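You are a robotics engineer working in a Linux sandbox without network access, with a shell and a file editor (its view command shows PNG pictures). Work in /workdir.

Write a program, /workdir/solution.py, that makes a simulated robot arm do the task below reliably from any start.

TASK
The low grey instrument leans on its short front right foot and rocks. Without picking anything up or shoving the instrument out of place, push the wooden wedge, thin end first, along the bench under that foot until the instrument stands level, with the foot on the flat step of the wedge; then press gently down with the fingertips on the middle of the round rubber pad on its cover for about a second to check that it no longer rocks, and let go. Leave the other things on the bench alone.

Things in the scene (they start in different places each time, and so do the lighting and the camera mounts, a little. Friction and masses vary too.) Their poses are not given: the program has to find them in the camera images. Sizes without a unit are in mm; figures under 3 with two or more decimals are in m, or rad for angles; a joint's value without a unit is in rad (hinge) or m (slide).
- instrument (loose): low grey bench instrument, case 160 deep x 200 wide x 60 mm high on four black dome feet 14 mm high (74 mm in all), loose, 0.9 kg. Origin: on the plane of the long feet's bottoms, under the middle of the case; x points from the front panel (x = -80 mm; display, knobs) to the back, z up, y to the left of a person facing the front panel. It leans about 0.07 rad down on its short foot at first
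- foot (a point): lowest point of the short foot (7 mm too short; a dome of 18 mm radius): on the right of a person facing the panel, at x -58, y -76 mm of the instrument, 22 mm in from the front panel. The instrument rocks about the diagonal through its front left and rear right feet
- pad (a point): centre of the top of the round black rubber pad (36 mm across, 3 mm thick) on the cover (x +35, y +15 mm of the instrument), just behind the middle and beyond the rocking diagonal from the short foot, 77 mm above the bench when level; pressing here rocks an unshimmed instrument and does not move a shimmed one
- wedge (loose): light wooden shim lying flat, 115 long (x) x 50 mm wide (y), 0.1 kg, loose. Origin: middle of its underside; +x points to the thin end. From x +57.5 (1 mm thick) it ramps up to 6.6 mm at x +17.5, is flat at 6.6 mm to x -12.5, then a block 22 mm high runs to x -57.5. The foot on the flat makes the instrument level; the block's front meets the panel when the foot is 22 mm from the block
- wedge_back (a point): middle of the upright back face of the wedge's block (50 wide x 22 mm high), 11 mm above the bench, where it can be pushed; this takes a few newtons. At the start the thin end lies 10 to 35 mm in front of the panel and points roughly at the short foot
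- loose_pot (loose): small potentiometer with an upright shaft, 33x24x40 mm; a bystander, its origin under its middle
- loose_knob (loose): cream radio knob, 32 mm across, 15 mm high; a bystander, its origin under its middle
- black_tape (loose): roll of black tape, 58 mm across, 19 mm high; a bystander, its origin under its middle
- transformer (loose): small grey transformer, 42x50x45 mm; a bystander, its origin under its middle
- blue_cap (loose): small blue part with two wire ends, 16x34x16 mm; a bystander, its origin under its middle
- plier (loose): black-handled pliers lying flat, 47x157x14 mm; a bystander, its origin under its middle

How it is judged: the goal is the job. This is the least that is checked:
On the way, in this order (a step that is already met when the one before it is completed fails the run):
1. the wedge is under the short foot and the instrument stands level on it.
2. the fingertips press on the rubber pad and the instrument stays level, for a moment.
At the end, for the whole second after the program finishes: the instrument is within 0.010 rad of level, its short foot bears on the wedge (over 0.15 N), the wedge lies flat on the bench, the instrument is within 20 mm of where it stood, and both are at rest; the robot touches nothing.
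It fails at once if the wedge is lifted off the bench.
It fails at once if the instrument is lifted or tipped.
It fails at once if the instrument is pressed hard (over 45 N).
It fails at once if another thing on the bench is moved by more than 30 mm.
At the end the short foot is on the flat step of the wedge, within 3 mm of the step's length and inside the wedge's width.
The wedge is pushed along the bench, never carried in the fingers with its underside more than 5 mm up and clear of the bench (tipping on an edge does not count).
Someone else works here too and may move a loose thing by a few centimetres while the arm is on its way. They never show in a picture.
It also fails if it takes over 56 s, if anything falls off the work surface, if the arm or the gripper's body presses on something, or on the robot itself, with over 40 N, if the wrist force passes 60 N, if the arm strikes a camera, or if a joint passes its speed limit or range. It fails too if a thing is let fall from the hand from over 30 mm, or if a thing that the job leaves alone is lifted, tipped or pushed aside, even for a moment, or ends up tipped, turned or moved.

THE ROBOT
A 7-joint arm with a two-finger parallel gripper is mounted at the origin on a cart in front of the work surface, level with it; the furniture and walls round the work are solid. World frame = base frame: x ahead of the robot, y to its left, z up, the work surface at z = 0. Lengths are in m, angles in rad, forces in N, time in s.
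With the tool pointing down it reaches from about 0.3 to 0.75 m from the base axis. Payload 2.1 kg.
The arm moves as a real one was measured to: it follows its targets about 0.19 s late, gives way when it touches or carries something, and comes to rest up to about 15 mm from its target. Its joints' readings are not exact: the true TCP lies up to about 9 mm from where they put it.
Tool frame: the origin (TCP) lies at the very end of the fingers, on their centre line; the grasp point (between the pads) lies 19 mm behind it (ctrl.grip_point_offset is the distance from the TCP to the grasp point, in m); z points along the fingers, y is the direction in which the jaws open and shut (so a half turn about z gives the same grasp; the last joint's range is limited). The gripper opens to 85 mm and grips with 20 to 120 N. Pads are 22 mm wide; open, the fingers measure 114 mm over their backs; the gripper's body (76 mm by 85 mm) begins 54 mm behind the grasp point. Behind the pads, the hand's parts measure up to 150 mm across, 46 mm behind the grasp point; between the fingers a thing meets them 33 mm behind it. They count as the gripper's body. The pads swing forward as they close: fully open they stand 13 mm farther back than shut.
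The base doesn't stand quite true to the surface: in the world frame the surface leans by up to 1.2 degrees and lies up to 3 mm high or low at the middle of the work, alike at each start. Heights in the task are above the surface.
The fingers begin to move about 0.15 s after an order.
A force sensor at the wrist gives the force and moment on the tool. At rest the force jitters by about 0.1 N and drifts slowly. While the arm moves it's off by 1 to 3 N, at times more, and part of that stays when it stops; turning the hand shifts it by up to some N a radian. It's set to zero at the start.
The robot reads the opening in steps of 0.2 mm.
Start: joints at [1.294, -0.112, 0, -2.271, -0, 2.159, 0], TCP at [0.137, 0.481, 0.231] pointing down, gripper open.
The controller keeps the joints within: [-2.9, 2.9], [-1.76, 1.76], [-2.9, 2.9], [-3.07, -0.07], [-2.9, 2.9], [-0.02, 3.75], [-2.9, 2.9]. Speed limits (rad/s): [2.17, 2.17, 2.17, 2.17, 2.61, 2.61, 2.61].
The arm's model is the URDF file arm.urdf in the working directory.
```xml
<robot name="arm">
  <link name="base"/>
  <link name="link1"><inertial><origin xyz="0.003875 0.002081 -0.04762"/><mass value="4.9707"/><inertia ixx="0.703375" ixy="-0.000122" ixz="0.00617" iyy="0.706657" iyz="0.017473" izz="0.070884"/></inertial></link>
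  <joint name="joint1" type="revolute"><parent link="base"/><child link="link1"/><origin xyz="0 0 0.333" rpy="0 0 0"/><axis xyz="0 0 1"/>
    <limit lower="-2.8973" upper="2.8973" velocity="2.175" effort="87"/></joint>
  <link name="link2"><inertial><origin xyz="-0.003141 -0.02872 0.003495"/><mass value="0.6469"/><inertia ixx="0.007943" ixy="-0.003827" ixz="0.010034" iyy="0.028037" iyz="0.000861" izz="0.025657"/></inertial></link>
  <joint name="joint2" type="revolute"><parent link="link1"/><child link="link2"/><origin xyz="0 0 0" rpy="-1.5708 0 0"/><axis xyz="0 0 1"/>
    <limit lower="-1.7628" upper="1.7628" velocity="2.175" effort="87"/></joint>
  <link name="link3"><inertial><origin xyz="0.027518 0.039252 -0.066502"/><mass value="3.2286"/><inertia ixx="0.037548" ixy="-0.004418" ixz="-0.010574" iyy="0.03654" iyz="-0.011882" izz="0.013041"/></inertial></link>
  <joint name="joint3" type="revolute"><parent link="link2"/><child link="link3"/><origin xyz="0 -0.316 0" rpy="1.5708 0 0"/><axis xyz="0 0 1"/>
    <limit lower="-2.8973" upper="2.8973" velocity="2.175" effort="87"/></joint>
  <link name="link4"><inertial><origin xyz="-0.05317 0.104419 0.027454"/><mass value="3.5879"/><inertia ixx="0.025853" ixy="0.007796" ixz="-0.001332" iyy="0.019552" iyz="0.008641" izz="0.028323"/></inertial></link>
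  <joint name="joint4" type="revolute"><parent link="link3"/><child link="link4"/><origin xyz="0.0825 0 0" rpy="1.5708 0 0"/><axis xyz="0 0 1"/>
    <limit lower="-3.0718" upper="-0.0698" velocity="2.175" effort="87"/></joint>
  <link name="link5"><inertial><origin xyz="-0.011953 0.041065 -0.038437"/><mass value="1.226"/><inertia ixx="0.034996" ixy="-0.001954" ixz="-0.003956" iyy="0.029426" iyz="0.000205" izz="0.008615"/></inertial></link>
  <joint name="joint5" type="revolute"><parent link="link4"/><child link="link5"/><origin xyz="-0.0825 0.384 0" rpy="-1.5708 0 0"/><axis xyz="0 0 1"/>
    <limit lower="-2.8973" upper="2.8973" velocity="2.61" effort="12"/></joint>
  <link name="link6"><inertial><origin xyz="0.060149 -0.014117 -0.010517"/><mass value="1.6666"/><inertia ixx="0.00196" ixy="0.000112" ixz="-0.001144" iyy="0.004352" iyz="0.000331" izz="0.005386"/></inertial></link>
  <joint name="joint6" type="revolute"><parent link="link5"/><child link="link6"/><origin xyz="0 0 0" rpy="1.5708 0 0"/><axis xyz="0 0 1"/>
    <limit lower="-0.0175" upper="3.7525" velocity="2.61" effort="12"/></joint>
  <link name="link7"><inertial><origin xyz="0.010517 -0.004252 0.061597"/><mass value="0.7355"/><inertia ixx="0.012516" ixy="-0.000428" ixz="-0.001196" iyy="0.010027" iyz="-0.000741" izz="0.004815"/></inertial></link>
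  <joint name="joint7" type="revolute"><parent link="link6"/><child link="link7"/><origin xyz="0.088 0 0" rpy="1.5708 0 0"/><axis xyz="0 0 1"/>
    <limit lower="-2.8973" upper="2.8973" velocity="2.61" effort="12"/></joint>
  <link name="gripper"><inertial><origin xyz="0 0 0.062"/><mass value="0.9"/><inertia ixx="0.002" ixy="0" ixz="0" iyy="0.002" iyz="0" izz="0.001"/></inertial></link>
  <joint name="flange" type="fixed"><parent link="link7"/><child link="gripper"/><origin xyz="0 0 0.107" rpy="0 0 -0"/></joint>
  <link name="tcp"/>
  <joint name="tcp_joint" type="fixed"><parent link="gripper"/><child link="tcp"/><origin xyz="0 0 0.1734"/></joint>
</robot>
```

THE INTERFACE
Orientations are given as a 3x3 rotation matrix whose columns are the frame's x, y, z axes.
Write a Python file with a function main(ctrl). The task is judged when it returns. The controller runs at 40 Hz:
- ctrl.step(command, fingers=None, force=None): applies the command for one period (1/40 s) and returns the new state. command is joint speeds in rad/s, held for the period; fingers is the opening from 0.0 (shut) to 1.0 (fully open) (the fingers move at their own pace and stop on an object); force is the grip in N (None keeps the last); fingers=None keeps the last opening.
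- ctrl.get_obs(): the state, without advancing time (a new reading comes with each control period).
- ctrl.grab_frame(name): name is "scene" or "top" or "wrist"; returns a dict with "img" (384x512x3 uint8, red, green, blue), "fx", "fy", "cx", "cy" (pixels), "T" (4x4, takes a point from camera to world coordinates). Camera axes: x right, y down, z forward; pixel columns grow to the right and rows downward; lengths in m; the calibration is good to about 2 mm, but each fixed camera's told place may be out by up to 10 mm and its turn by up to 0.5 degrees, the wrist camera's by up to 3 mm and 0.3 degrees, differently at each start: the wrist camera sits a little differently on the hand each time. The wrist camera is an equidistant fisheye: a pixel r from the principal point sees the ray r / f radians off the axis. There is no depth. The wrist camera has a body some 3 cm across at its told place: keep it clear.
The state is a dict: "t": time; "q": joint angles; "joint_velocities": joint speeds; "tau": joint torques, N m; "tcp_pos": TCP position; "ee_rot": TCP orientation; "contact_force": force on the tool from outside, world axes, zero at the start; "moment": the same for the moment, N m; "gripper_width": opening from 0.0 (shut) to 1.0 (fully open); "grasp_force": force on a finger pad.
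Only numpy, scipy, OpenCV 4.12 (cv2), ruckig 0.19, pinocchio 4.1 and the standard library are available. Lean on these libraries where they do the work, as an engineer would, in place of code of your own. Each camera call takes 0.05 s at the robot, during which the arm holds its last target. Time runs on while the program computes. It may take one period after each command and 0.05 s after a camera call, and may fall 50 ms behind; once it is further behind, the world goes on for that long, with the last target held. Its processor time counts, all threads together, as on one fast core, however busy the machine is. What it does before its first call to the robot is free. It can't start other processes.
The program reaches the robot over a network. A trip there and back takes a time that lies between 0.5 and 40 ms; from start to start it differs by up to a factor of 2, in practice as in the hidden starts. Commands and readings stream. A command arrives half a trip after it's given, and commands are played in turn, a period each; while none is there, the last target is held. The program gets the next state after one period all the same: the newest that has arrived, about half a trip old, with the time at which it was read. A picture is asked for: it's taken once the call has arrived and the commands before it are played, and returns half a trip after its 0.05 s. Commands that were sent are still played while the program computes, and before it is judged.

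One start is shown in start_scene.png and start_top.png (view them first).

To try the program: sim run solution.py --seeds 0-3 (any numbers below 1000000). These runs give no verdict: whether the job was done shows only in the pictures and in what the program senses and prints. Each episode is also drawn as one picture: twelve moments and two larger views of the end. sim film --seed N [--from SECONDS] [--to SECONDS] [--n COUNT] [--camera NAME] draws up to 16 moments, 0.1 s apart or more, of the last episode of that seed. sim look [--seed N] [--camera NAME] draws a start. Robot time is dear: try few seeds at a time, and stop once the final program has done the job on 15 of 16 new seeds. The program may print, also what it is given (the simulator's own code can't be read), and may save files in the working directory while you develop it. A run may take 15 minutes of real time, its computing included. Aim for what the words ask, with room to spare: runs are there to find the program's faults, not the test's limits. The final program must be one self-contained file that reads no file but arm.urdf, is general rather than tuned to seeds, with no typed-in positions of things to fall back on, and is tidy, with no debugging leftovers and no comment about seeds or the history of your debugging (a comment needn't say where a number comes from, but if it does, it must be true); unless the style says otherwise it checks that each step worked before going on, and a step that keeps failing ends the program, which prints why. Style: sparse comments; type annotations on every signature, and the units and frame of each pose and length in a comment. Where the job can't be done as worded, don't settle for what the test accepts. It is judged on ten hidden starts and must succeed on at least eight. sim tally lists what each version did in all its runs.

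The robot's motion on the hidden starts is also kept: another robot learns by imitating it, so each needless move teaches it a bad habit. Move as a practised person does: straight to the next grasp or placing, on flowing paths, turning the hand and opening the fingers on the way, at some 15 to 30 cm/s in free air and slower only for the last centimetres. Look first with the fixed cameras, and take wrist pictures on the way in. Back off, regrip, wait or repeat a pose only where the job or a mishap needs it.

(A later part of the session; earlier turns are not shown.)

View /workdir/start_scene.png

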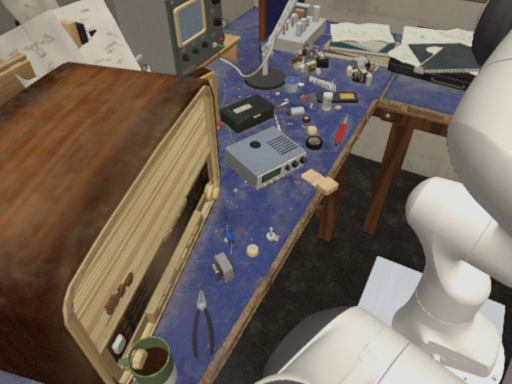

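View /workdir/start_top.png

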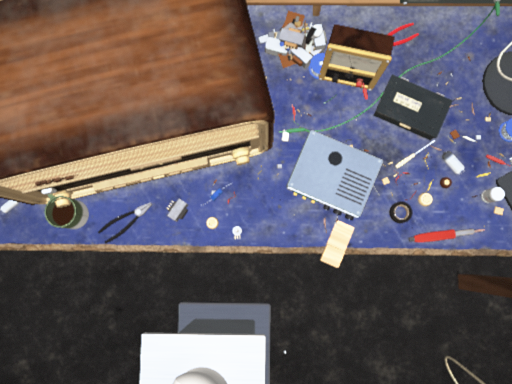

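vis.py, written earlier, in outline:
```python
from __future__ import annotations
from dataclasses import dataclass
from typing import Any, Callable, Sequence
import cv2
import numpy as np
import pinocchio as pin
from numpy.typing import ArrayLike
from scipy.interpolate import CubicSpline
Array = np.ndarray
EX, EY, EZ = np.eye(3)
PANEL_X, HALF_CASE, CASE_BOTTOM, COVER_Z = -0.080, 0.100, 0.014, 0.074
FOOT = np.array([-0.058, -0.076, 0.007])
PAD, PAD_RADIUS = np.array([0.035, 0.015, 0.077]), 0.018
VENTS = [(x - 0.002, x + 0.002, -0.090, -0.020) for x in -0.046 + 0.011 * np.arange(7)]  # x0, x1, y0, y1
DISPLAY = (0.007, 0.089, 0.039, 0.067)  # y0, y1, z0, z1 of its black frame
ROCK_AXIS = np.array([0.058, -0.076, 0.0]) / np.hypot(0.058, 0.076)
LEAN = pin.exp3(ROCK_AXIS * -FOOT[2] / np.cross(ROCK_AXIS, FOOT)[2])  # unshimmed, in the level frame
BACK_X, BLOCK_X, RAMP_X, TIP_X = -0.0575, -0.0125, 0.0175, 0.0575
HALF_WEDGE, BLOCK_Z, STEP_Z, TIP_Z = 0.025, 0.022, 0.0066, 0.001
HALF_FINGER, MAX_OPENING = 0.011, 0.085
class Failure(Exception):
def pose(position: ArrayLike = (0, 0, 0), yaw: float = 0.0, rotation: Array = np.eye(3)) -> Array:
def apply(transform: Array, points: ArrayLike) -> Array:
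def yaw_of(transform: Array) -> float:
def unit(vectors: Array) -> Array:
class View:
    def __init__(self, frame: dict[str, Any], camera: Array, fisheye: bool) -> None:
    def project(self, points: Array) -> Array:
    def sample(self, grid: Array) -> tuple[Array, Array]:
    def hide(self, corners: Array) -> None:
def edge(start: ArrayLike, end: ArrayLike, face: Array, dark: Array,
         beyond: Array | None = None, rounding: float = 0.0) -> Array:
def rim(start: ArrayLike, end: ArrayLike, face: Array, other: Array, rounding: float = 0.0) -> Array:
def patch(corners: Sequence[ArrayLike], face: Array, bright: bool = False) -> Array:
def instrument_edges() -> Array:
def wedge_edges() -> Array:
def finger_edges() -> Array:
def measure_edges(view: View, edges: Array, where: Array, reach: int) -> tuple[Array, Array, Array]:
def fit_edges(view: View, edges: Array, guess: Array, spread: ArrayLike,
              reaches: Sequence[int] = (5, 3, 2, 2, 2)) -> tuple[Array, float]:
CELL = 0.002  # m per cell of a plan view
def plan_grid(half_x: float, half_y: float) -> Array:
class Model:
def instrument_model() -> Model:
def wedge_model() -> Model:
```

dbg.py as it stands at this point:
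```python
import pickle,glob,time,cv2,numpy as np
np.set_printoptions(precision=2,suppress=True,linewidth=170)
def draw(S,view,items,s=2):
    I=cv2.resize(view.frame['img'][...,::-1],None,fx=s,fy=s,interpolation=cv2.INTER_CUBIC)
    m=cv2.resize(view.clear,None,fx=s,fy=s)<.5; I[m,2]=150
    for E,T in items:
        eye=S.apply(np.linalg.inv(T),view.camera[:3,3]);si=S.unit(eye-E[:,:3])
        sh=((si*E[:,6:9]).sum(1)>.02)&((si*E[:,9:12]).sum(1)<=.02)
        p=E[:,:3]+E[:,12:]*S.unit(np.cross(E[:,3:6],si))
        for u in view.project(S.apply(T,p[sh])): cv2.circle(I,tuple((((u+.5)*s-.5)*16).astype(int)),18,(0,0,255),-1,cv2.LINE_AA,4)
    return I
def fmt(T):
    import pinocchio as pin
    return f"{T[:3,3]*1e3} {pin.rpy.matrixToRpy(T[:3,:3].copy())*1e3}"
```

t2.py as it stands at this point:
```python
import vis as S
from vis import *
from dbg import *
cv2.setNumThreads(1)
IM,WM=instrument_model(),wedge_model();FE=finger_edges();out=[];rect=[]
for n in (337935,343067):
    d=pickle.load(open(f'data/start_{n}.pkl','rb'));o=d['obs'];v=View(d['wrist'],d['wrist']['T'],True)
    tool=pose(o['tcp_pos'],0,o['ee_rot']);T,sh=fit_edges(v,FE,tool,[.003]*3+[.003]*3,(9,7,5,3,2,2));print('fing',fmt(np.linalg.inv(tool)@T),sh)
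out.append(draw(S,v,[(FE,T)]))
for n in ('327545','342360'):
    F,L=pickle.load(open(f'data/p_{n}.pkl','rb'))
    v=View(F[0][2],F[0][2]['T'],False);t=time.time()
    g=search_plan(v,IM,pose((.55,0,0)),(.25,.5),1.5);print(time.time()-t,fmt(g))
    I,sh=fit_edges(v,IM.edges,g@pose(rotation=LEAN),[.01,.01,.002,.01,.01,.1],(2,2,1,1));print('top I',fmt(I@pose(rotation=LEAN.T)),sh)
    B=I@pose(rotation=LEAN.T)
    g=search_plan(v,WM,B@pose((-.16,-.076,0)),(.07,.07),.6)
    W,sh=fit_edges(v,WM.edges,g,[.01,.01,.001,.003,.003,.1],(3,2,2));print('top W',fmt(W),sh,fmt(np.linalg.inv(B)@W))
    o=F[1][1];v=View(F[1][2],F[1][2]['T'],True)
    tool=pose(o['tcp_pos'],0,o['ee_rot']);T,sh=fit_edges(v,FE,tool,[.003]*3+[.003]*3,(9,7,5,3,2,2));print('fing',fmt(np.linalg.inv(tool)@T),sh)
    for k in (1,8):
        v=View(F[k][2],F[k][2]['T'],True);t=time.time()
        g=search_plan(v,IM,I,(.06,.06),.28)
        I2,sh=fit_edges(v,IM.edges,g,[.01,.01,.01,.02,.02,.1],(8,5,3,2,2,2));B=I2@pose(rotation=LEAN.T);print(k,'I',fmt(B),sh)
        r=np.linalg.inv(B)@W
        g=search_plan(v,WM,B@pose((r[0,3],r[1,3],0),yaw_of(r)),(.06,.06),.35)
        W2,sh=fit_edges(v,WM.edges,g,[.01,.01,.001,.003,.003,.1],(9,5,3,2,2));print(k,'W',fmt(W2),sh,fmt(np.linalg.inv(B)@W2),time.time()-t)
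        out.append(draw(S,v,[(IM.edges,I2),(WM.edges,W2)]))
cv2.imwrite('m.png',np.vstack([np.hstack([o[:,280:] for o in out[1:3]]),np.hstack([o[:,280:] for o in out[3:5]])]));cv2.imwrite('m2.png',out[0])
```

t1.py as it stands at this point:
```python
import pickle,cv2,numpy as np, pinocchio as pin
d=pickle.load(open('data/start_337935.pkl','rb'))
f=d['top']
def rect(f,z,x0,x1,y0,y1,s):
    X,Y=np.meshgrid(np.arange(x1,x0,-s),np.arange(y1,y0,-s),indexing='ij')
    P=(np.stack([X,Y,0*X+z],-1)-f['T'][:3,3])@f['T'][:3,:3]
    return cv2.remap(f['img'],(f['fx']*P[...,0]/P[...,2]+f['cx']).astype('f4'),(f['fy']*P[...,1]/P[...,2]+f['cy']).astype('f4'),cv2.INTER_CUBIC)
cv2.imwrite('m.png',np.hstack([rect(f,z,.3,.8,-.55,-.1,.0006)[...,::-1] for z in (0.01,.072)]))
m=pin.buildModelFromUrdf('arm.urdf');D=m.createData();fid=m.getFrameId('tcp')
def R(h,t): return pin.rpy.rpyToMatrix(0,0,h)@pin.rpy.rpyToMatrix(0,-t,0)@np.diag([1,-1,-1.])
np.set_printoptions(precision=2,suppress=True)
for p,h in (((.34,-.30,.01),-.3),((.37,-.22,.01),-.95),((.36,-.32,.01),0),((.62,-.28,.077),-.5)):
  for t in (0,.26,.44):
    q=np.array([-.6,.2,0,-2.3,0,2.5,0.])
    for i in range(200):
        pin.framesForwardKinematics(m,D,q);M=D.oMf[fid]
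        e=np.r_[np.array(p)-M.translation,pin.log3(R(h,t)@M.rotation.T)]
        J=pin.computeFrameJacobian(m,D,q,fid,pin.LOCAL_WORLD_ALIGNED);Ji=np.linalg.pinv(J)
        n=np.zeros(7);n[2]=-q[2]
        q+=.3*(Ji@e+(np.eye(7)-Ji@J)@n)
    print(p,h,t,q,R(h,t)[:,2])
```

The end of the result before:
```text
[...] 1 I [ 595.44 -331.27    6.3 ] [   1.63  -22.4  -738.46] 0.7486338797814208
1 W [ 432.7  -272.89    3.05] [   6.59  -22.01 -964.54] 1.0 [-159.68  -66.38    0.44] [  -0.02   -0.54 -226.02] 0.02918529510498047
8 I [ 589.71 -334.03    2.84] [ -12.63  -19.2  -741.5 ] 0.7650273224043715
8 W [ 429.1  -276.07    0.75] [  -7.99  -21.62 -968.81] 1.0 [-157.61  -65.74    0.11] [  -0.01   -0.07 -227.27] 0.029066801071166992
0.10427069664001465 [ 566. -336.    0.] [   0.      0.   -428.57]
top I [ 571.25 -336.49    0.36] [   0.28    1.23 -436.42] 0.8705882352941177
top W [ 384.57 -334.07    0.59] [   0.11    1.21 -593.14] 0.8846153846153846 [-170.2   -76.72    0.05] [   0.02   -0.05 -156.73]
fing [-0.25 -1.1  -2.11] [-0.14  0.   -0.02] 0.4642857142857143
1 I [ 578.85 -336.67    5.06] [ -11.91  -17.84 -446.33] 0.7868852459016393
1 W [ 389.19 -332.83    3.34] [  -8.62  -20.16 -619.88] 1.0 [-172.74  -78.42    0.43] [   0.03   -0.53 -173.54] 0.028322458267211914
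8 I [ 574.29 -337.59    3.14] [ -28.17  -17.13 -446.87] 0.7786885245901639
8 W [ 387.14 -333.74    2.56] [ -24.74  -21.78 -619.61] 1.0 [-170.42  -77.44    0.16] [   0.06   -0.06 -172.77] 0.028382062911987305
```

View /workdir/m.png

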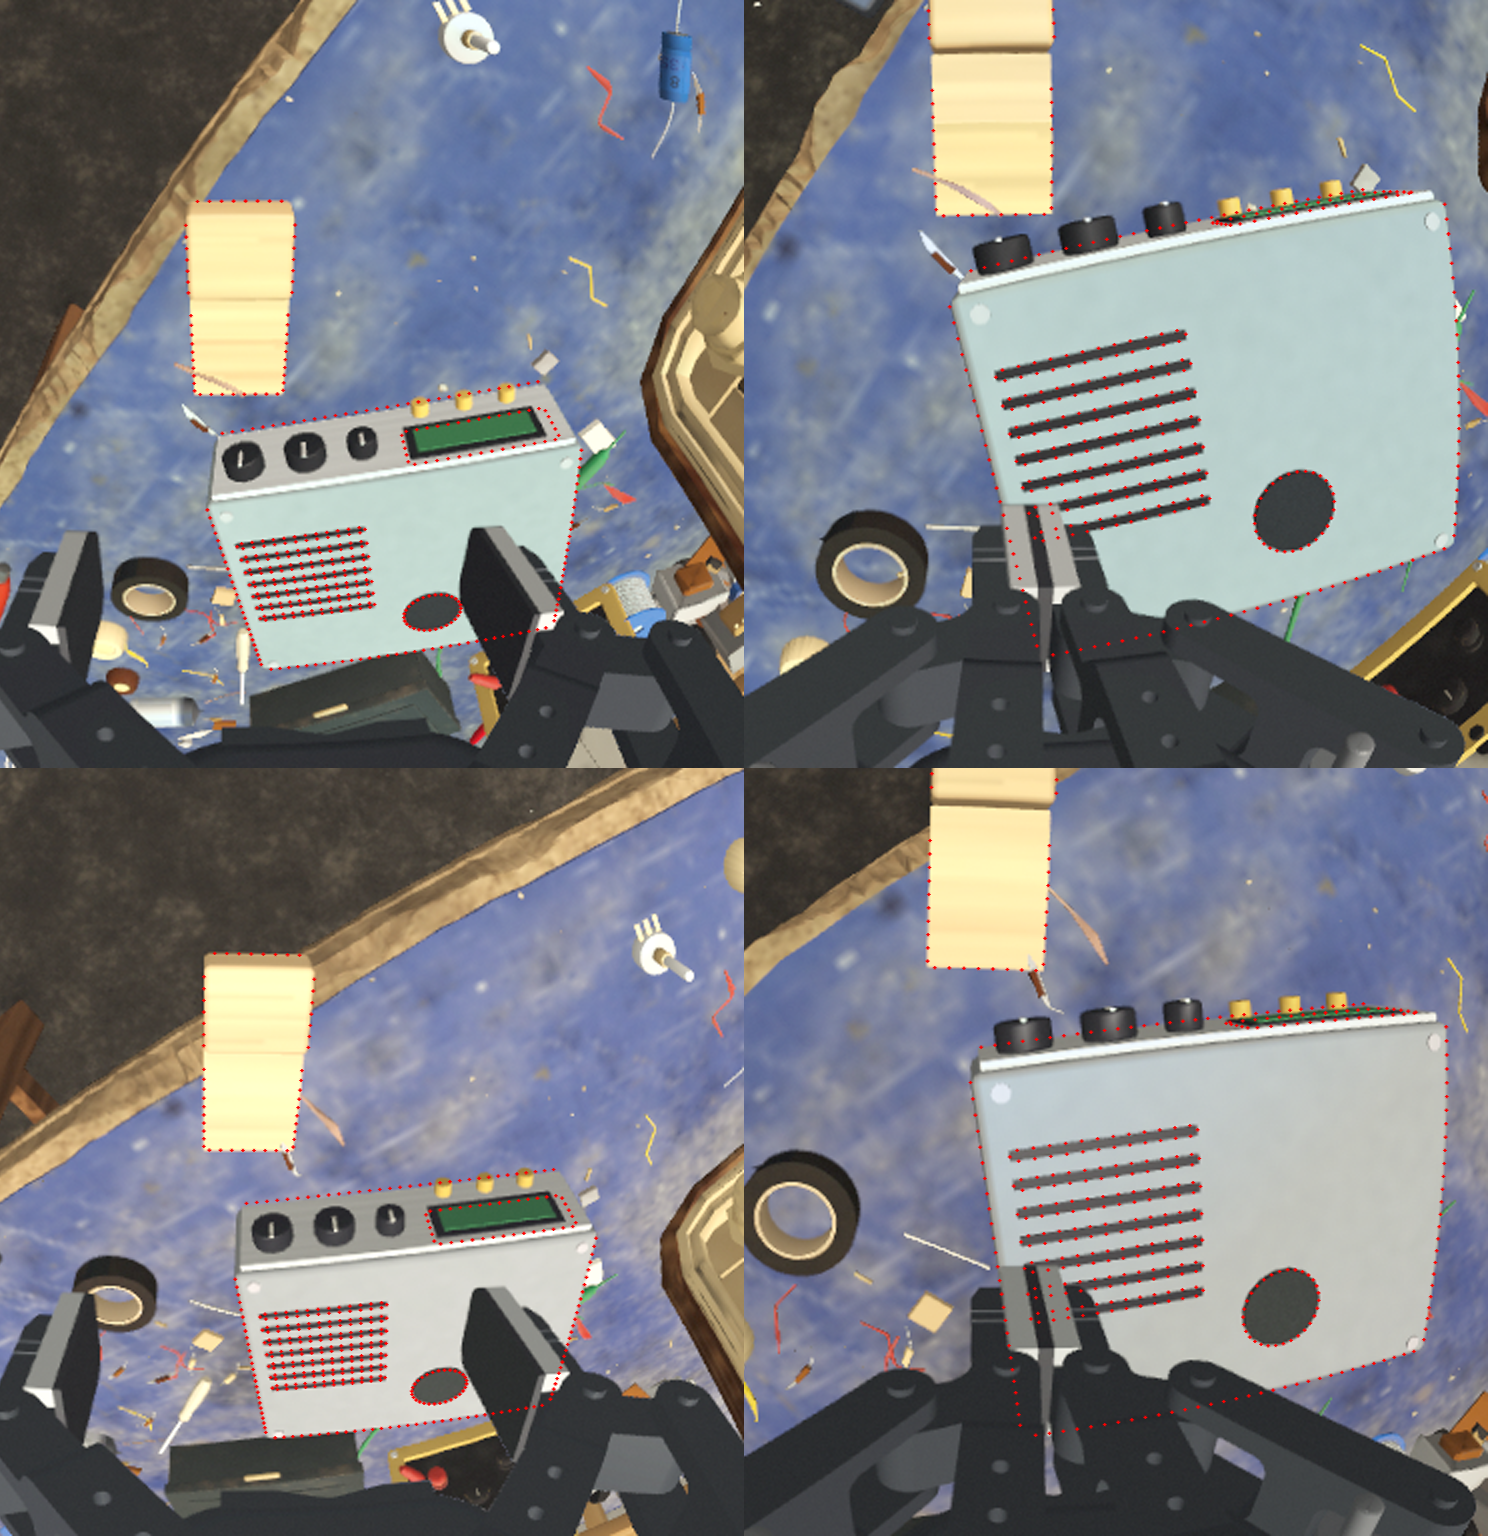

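```bash
cd /workdir; cat >> vis.py <<'E'


def hide_hand(view: View, tool: Array, opening: float) -> None:
    """Mask the fingers, their links and the palm; `tool` is the TCP's pose, `opening` is 0 to 1."""
    gap, tip = opening * MAX_OPENING / 2, -0.013 * opening ** 3
    for s in (-1, 1):
        pad = [(0.012, gap - 0.001, tip + 0.001), (0.012, gap + 0.009, tip + 0.001),
               (0.012, gap - 0.001, tip - 0.05), (0.012, gap + 0.02, tip - 0.04)]
        links = [(0.016, gap, tip - 0.04), (0.016, gap + 0.026, tip - 0.038), (0.02, 0.068, -0.075),
                 (0.02, 0.07, -0.1), (0.02, gap / 2, -0.08), (0.02, 0.0, -0.1)]
        palm = [(0.02, 0.0, -0.085), (0.02, 0.04, -0.085), (0.02, 0.04, -0.12), (0.02, 0.0, -0.12)]
        for part in (pad, links, palm):
            view.hide(apply(tool, [(k * x, s * y, z) for x, y, z in part for k in (-1, 1)]))
E
cat > t3.py <<'E'
import vis as S
from vis import *
from dbg import *
from scipy.optimize import minimize
cv2.setNumThreads(1)
IM,WM=instrument_model(),wedge_model();V=[];FV=[];out=[]
for n in (337935,343067):
    d=pickle.load(open(f'data/start_{n}.pkl','rb'));o=d['obs'];FV.append((View(d['wrist'],d['wrist']['T'],True),pose(o['tcp_pos'],0,o['ee_rot'])))
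for n in ('327545','342360'):
    F,L=pickle.load(open(f'data/p_{n}.pkl','rb'))
    v=View(F[0][2],F[0][2]['T'],False)
    I=search_plan(v,IM,pose((.55,0,0)),(.25,.5),1.5)@pose(rotation=LEAN)
    o=F[1][1];FV.append((View(F[1][2],F[1][2]['T'],True),pose(o['tcp_pos'],0,o['ee_rot'])))
    for k in (1,8,2,7):
        v=View(F[k][2],F[k][2]['T'],True);o=F[k][1];hide_hand(v,pose(o['tcp_pos'],0,o['ee_rot']),o['gripper_width'])
        if k in(1,8): g=search_plan(v,IM,I,(.06,.06),.28)
        else: g=V[-2 if k==2 else -3][1]
        I2,sh=fit_edges(v,IM.edges,g,[.01,.01,.01,.02,.02,.1],(8,5,3,2,2,2))
        if k!=7:V.append((v,I2))
        out.append(draw(S,v,[(IM.edges,I2)],1))
cv2.imwrite('m.png',np.vstack([np.hstack(out[:2]),np.hstack(out[2:4]),np.hstack(out[4:6])]))
def rp(v,T,fn):
    a,b=np.meshgrid(np.arange(-.11,.11,.00025),np.arange(0,.09,.00025));return v.sample(apply(T,fn(a,b)))[0]
cv2.imwrite('m2.png',np.vstack([rp(v,T,lambda a,b:np.stack([0*a-.08,-a,.09-b],-1)) for v,T in (V[0],V[2],V[3],V[5])]))
np.set_printoptions(precision=2)
def fe(p):
    x,(y0,y1),(z0,z1) = -HALF_FINGER, p[:2]*1e-3,(-0.013, p[2]*1e-3)
    return np.vstack([patch([(x, s * y0, z0), (x, s * y1, z0), (x, s * y1, z1), (x, s * y0, z1)], -EX, True) for s in (-1, 1)])
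for v,T in FV:
    E=fe(np.array([43.8,50,-50.5]));T2,sh=fit_edges(v,E,T,[.003]*6,(9,7,5,3,2,2));o,J,f=measure_edges(v,E,T2,5);print(o,f.all())
cv2.imwrite('m3.png',np.vstack([draw(S,v,[(E,T)],4)[980:1340,500:1800] for v,T in FV]))
pickle.dump((V,FV),open('data/V.pkl','wb'))
E
python t3.py
```

View /workdir/m.png

View /workdir/m2.png

View /workdir/m3.png

```text
[-0.81 -0.26 -0.33 -0.08  0.01  0.1   0.26  0.22 -1.91 -1.84 -1.76 -1.85 -1.64 -1.54 -1.32 -0.47  0.07  0.02 -0.02 -0.04  0.11 -0.15 -2.4  -2.16 -2.45 -2.44 -1.96 -2.28] True
[-0.16 -0.19 -0.03 -0.07  0.05  0.13  0.1   0.69 -2.11 -1.73 -1.76 -1.49 -1.45 -1.54 -1.07 -0.05 -0.52  0.11 -0.05  0.01  0.04 -0.45 -2.34 -2.41 -2.37 -2.18 -2.48 -2.1 ] True
[-3.35 -3.48  0.49 -1.83 -1.87 -2.01 -2.09 -0.13  0.27  0.06 -0.04 -0.05 -0.05 -0.23 -1.86 -0.03 -0.41 -0.02  0.1   0.13 -0.12  0.08 -2.67 -2.75 -2.62 -2.21 -2.19 -2.01] False
[-4.05  1.7   0.23 -1.64 -1.8  -1.8  -2.39  0.54 -0.1  -0.02 -0.12 -0.07  0.02  0.18 -1.95  0.09  0.07  0.11 -0.14 -0.02 -0.13  1.77 -2.77 -2.53 -2.66 -2.27 -2.66 -2.06] False
[ WARN:0@0.697] global loadsave.cpp:1063 imwrite_ Unsupported depth image for selected encoder is fallbacked to CV_8U.
```

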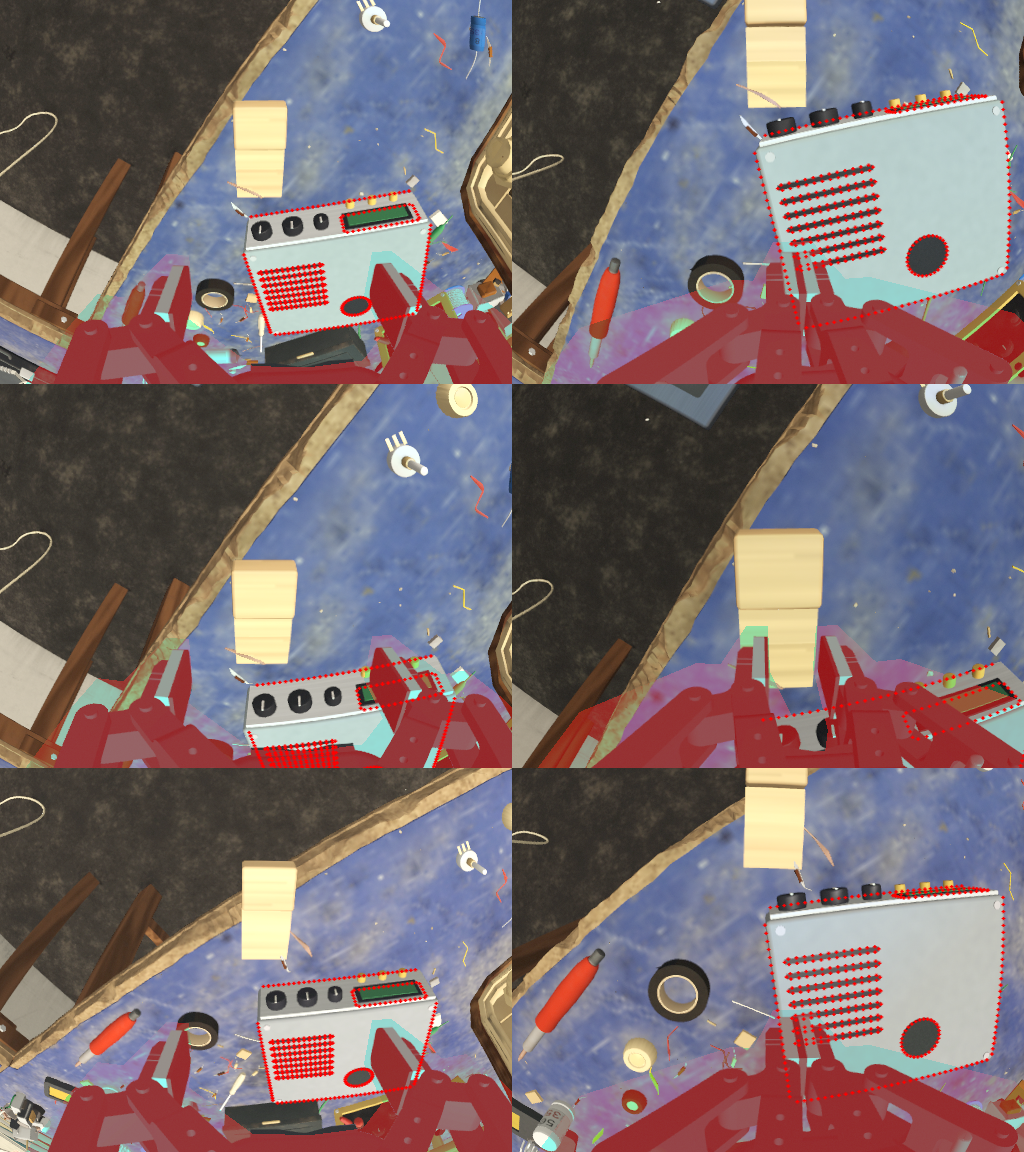

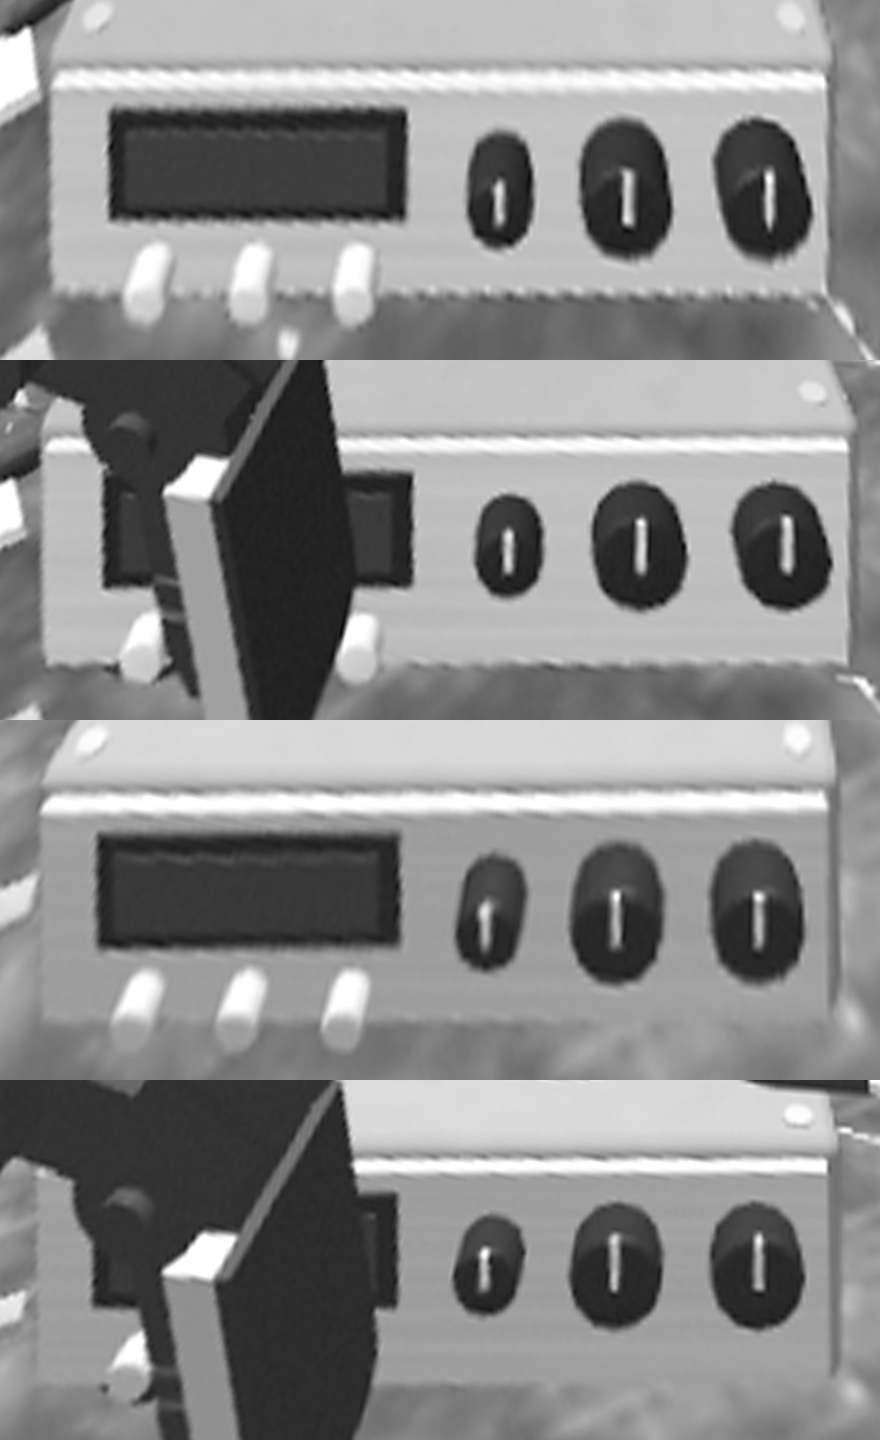

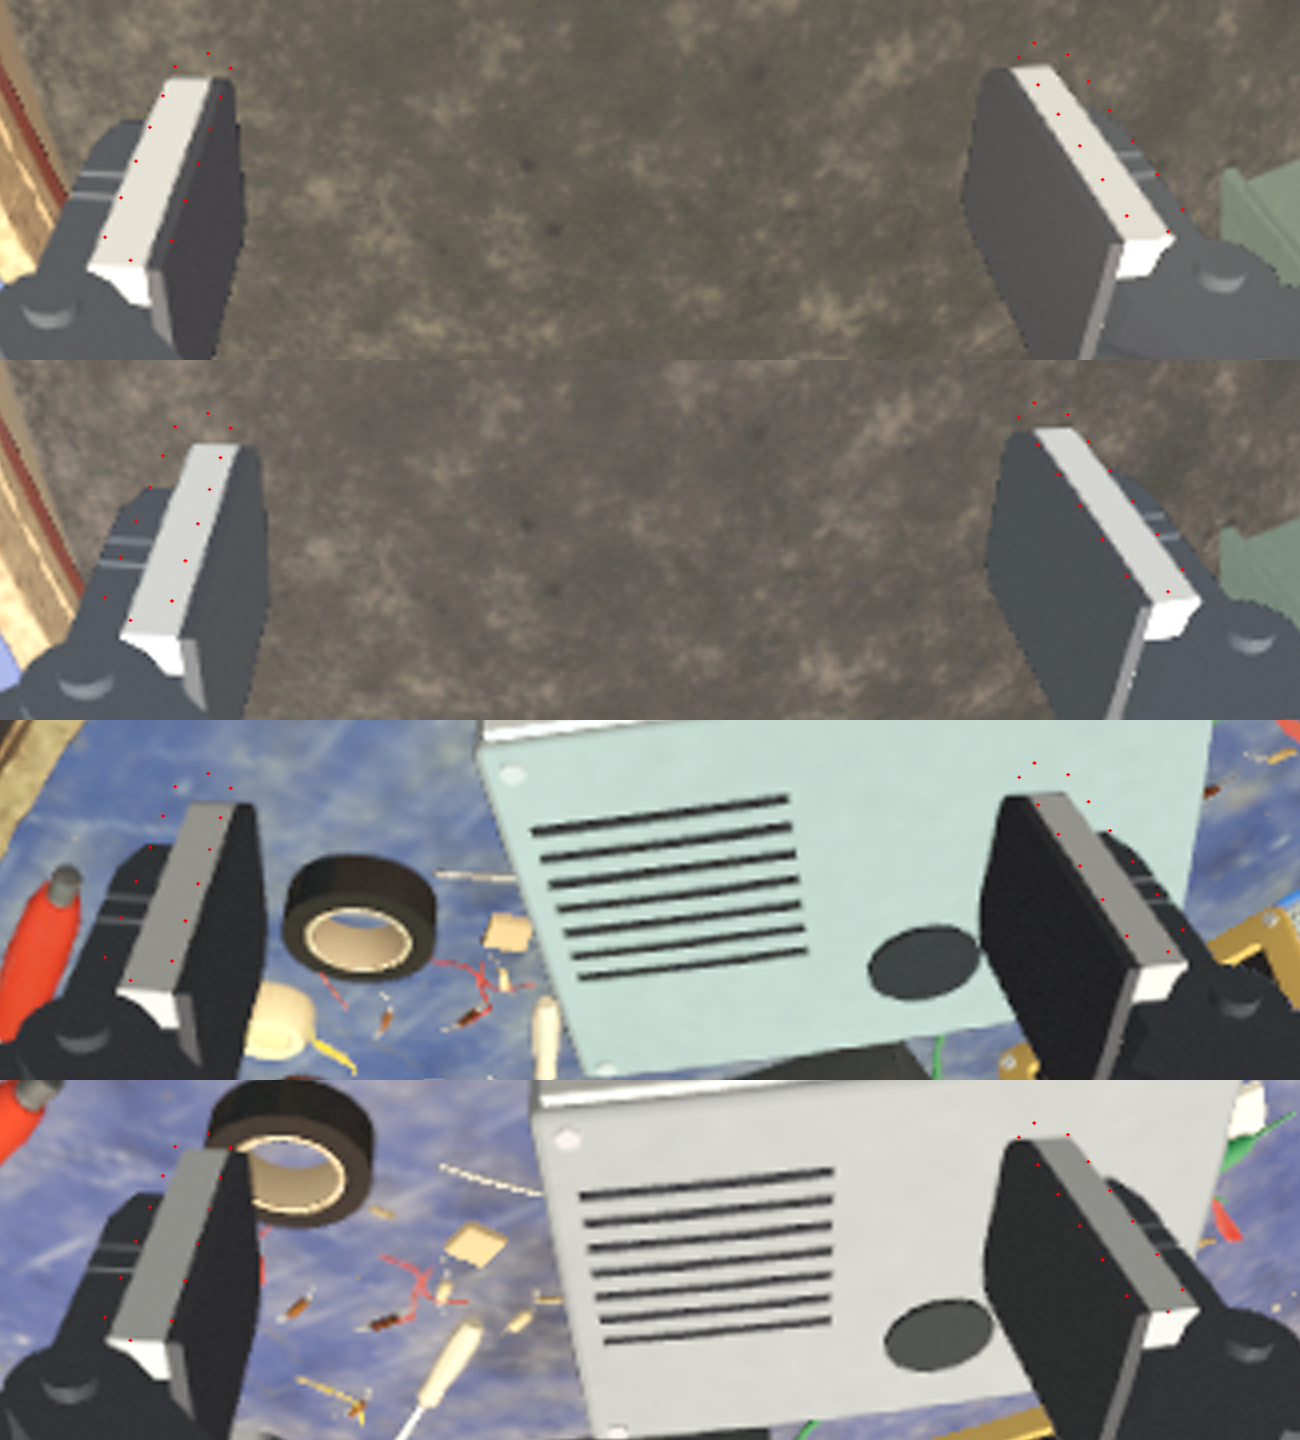

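```bash
cd /workdir; for s in $(seq 100 131); do sim look --seed $s --camera wrist; done | sed 's/picture: //' > wl.txt; cat > t4.py <<'E'
import vis as S
from vis import *
from dbg import *
from scipy.optimize import minimize
cv2.setNumThreads(1)
d=pickle.load(open(f'data/start_337935.pkl','rb'));o=d['obs'];T=pose(o['tcp_pos'],0,o['ee_rot'])
FV=[View({**d['wrist'],'img':cv2.imread(l.strip())[...,::-1]},d['wrist']['T'],True) for l in open('wl.txt')]
def fe(p):
    x,y0,y1,z0,z1=p*1e-3
    return np.vstack([patch([(x, s * y0, z0), (x, s * y1, z0), (x, s * y1, z1), (x, s * y0, z1)], -EX, True) for s in (-1, 1)])
p=np.array([-11,43.6,48.8,-16.,-51.])
for it in range(8):
    E=fe(p);R=[];O=[];SH=[]
    for v in FV:
        T2,sh=fit_edges(v,E,T,[.003]*6,(9,7,5,3,2,2));o,J,f=measure_edges(v,E,T2,3);O.append(o);R.append((np.linalg.inv(T)@T2)[:3,3]*1e3);SH.append(sh)
    R=np.array(R);O=np.median(O,0);n=(len(O)//2-2)//2;O=O.reshape(2,-1).mean(0)
    print(p,R.mean(0),R.std(0),np.linalg.norm(R,axis=1).max(),min(SH),O)
    p[3]+=O[0]*.5;p[4]-=O[n+1]*.3;p[2]+=O[1:n+1].mean()*.3;p[1]-=O[n+2:].mean()*.3
    p[0]+=R.mean(0)[0];p[3:]+=R.mean(0)[2]
V,_=pickle.load(open('data/V.pkl','rb'))
def ie(p):
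    vx,vp,vw,vy0,vy1,vz,px,y0,y1,z0,z1,zb,r,pz,pr=p*1e-3
    x, y, z= -PANEL_X, HALF_CASE, COVER_Z
    angles = np.linspace(0, 2 * np.pi, 30, endpoint=False)
    parts = [patch([(a-vw, vy0, vz), (a+vw, vy0, vz), (a+vw, vy1, vz), (a-vw, vy1, vz)], EZ) for a in vx+vp*np.arange(7)]
    parts += [patch(np.r_[PAD[:2],pz] + pr * np.c_[np.cos(angles), np.sin(angles), 0 * angles], EZ),
              patch([(px, y0, z0), (px, y1, z0), (px, y1, z1), (px, y0, z1)], -EX),
              rim((x, .004 - y, z), (x, y - .004, z), EZ, EX, r),
              rim((px, .004 - y, zb), (px, y - .004, zb), -EX, -EZ)]
    parts += [rim((.004 - x, s * y, z), (x - .004, s * y, z), EZ, s * EY, r) for s in (-1, 1)]
    return np.vstack(parts)
p=np.array([-46,11,2,-90,-20,74.2,-81,9,84,34,62,16,3,76,18.])
Ts=[fit_edges(v,ie(p),T,[.01]*3+[.03]*3,(6,4,3,2,2))[0] for v,T in V]
for it in range(8):
    E=ie(p);dE=[]
    H=np.diag(1/np.array([2,2,2,2,2,.3,2,5,5,5,5,3,3,1,1.])**2);g=np.zeros(len(p));rms=[]
    for i,(v,_) in enumerate(V):
        Ts[i],sh=fit_edges(v,E,Ts[i],[.01]*3+[.03]*3,(3,2,2));o,J,f=measure_edges(v,E,Ts[i],2)
        A=[]
        for k in range(len(p)):
            q=p.copy();q[k]+=.1;o2=measure_edges(v,ie(q),Ts[i],2)[0];q[k]-=.2;o3=measure_edges(v,ie(q),Ts[i],2)[0]
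            A.append(np.clip((o3-o2)/.2,-2.5,2.5) if len(o2)==len(o3)==len(o) else 0*o)
        A=np.array(A).T;w=np.sqrt(f/(1+(o/.7)**2)**2)[:,None];A=A*w;J=J*w;A-=J@np.linalg.lstsq(J,A,rcond=None)[0]
        H+=A.T@A;g+=A.T@(o*w[:,0]);rms.append(sh)
    p+=np.linalg.solve(H,g);print(p,np.array(rms))
for T in Ts: print(fmt(T@pose(rotation=LEAN.T)))
E
python t4.py
```

```text
[-11.   43.6  48.8 -16.  -51. ] [-0.87 -0.41 -1.51] [1.34 1.16 1.11] 4.338140875297406 0.9285714285714286 [ 0.08 -0.2  -0.17 -0.03 -0.04 -0.03 -0.08  1.1  -0.15 -0.13 -0.11 -0.09 -0.09 -0.09]
[-11.87  43.63  48.77 -17.47 -52.84] [-0.01 -0.41  0.08] [1.34 1.16 1.18] 3.159372392299232 0.9285714285714286 [ 0.03 -0.15 -0.12  0.01 -0.    0.01 -0.07  0.64 -0.09 -0.07 -0.03 -0.03 -0.01 -0.01]
[-11.88  43.64  48.76 -17.38 -52.96] [-0.   -0.41  0.02] [1.34 1.16 1.15] 3.243318500726618 0.9285714285714286 [-0.02 -0.14 -0.09  0.03  0.02  0.04 -0.02  0.31 -0.04 -0.05  0.01 -0.01  0.    0.02]
[-11.88  43.65  48.75 -17.37 -53.04] [-0.   -0.41  0.02] [1.34 1.16 1.16] 3.3179322024563067 0.9285714285714286 [-0.05 -0.14 -0.07  0.02  0.03  0.05  0.02  0.14 -0.04 -0.02  0.01 -0.    0.02  0.02]
[-11.89  43.65  48.74 -17.37 -53.06] [-0.   -0.41  0.02] [1.34 1.16 1.16] 3.327459575981239 0.9285714285714286 [-0.04 -0.13 -0.07  0.03  0.04  0.05  0.02  0.04 -0.03 -0.01  0.01 -0.    0.01  0.02]
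[-11.89  43.65  48.74 -17.37 -53.05] [-0.   -0.41  0.02] [1.34 1.16 1.17] 3.3377136582553635 0.9285714285714286 [-0.05 -0.13 -0.07  0.04  0.05  0.06  0.02  0.09 -0.04 -0.01  0.02 -0.    0.02  0.03]
[-11.89  43.65  48.74 -17.38 -53.06] [-0.   -0.41  0.  ] [1.34 1.16 1.14] 3.335113331976734 0.9285714285714286 [-0.03 -0.13 -0.06  0.03  0.04  0.06  0.03  0.02 -0.04 -0.02  0.02 -0.01  0.03  0.02]
[-11.89  43.65  48.74 -17.39 -53.06] [ 0.   -0.41  0.03] [1.34 1.16 1.16] 3.325814409173183 0.9285714285714286 [-0.04 -0.12 -0.05  0.04  0.05  0.07  0.03  0.09 -0.03 -0.01  0.03  0.    0.01  0.03]
[-45.98  11.11   1.95 -90.18 -20.11  74.13 -80.68   9.16  84.25  34.62  62.68  16.5    3.04  75.7   18.05] [0.94 0.88 0.87 0.95 0.85 0.5 ]
[-45.94  11.15   1.95 -90.34 -20.04  74.08 -80.56   9.03  84.49  35.01  63.2   16.91   3.14  75.74  18.17] [0.96 0.91 0.94 0.97 0.89 0.48]
[-45.93  11.15   1.95 -90.48 -20.01  74.07 -80.54   8.84  83.98  35.53  63.63  17.35   3.2   75.81  18.22] [0.98 0.9  1.   0.96 0.9  0.52]
[-45.93  11.15   1.95 -90.5  -20.03  74.1  -80.49   8.76  83.59  35.8   63.77  17.62   3.21  75.84  18.25] [0.98 0.9  1.   0.98 0.9  0.48]
[-45.89  11.15   1.95 -90.54 -20.04  74.11 -80.46   8.67  83.4   35.91  63.83  17.75   3.15  75.87  18.26] [0.98 0.88 1.   0.98 0.9  0.52]
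[-45.86  11.14   1.95 -90.55 -20.08  74.15 -80.43   8.63  83.21  36.03  63.93  17.84   3.04  75.91  18.27] [0.98 0.88 1.   0.97 0.9  0.5 ]
[-45.87  11.14   1.95 -90.55 -20.12  74.18 -80.41   8.54  83.01  36.1   63.96  17.92   3.09  75.89  18.28] [0.98 0.88 1.   0.97 0.89 0.54]
[-45.86  11.13   1.95 -90.56 -20.15  74.21 -80.44   8.47  82.87  36.23  64.13  18.     3.12  75.85  18.28] [0.98 0.88 1.   0.97 0.89 0.57]
[ 595.48 -331.15    6.05] [   5.53  -23.15 -738.02]
[ 591.01 -333.58    1.48] [  -0.98  -22.33 -741.65]
[ 594.9  -330.44    4.84] [   3.22  -12.86 -739.99]
[ 578.14 -336.55    4.98] [ -16.    -20.42 -447.14]
[ 575.45 -336.69    1.63] [ -16.98  -18.91 -447.49]
[ 579.33 -334.83    5.03] [  -8.6   -25.3  -446.03]
```

```bash
cd /workdir; cat > t5.py <<'E'
from vis import *
from dbg import *
cv2.setNumThreads(1)
V,_=pickle.load(open('data/V.pkl','rb'));V=V[:5]
def ie(p):
    vx,vp,vw,vy0,vy1,vz,px,y0,y1,z0,z1,zb,r,pz,pr,x,y=p*1e-3
    z= COVER_Z
    angles = np.linspace(0, 2 * np.pi, 30, endpoint=False)
    parts = [patch([(a-vw, vy0, vz), (a+vw, vy0, vz), (a+vw, vy1, vz), (a-vw, vy1, vz)], EZ) for a in vx+vp*np.arange(7)]
    parts += [patch(np.r_[PAD[:2],pz] + pr * np.c_[np.cos(angles), np.sin(angles), 0 * angles], EZ),
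              patch([(px, y0, z0), (px, y1, z0), (px, y1, z1), (px, y0, z1)], -EX),
              rim((x, -.096, z), (x, .096, z), EZ, EX, r),
              rim((px, -.096, zb), (px, .096, zb), -EX, -EZ)]
    parts += [rim((-.075, s * y, z), (.075, s * y, z), EZ, s * EY, r) for s in (-1, 1)]
    return np.vstack(parts)
p=np.array([-45,11,2,-90,-20,74.2,-81,8.5,83,36,64,17.5,3,76,18.,80,100]);p0=p.copy()
Ts=[fit_edges(v,ie(p),T,[.01]*3+[.03]*3,(6,4,3,2,2))[0] for v,T in V]
for it in range(20):
    E=ie(p)
    H=np.diag(.1/np.array([2,.01,2,.05,.05,.1,1,5,5,5,5,3,2,.5,1.,1,1])**2);g=H@(p0-p);rms=[]
    for i,(v,_) in enumerate(V):
        Ts[i],sh=fit_edges(v,E,Ts[i],[.01]*3+[.03]*3,(3,2,2));o,J,f=measure_edges(v,E,Ts[i],2)
        A=[]
        for k in range(len(p)):
            q=p.copy();q[k]+=.1;o2=measure_edges(v,ie(q),Ts[i],2)[0];q[k]-=.2;o3=measure_edges(v,ie(q),Ts[i],2)[0]
            A.append(np.clip((o3-o2)/.2,-2.5,2.5) if len(o2)==len(o3)==len(o) else 0*o)
        A=np.array(A).T;w=np.sqrt(f/(1+(o/.7)**2)**2)[:,None];A=A*w;J=J*w;A-=J@np.linalg.lstsq(J,A,rcond=None)[0]
        H+=A.T@A;g+=A.T@(o*w[:,0]);rms.append(np.median(abs(o)))
    p+=2*np.linalg.solve(H,g)
    if it%4==3:print(p,np.array(rms))
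for T in Ts: print(fmt(T@pose(rotation=LEAN.T)))
E
python t5.py
```

```text
[-45.47  11.     1.94 -90.01 -20.03  74.32 -80.07   8.37  82.22  36.97  64.62  18.81   2.63  75.34  18.18  78.74  99.26] [0.11 0.12 0.13 0.12 0.15]
[-45.03  11.     1.93 -90.   -20.    74.23 -79.57   8.47  82.24  36.62  64.42  18.41   2.8   75.65  18.12  79.18  99.31] [0.11 0.11 0.12 0.12 0.14]
[-44.93  11.     1.93 -89.97 -20.03  74.27 -79.49   8.31  82.29  36.76  64.56  18.55   2.63  75.83  18.09  79.15  99.29] [0.12 0.1  0.1  0.12 0.13]
[-45.    11.     1.93 -90.01 -20.04  74.28 -79.63   8.29  82.22  36.92  64.68  18.72   2.87  75.68  18.12  79.2   99.38] [0.11 0.1  0.13 0.12 0.13]
[-44.99  11.     1.92 -89.99 -20.03  74.29 -79.62   8.43  82.35  36.72  64.6   18.57   2.8   75.74  18.1   79.14  99.35] [0.11 0.1  0.12 0.12 0.13]
[ 593.57 -329.68    7.62] [   5.28  -28.22 -738.54]
[ 589.65 -333.62    3.32] [  -5.3   -27.64 -745.26]
[ 593.21 -328.75    6.42] [   5.36  -22.92 -737.73]
[ 575.68 -335.86    6.55] [ -16.38  -25.14 -447.3 ]
[ 573.99 -337.27    3.5 ] [ -21.27  -23.75 -451.31]
```

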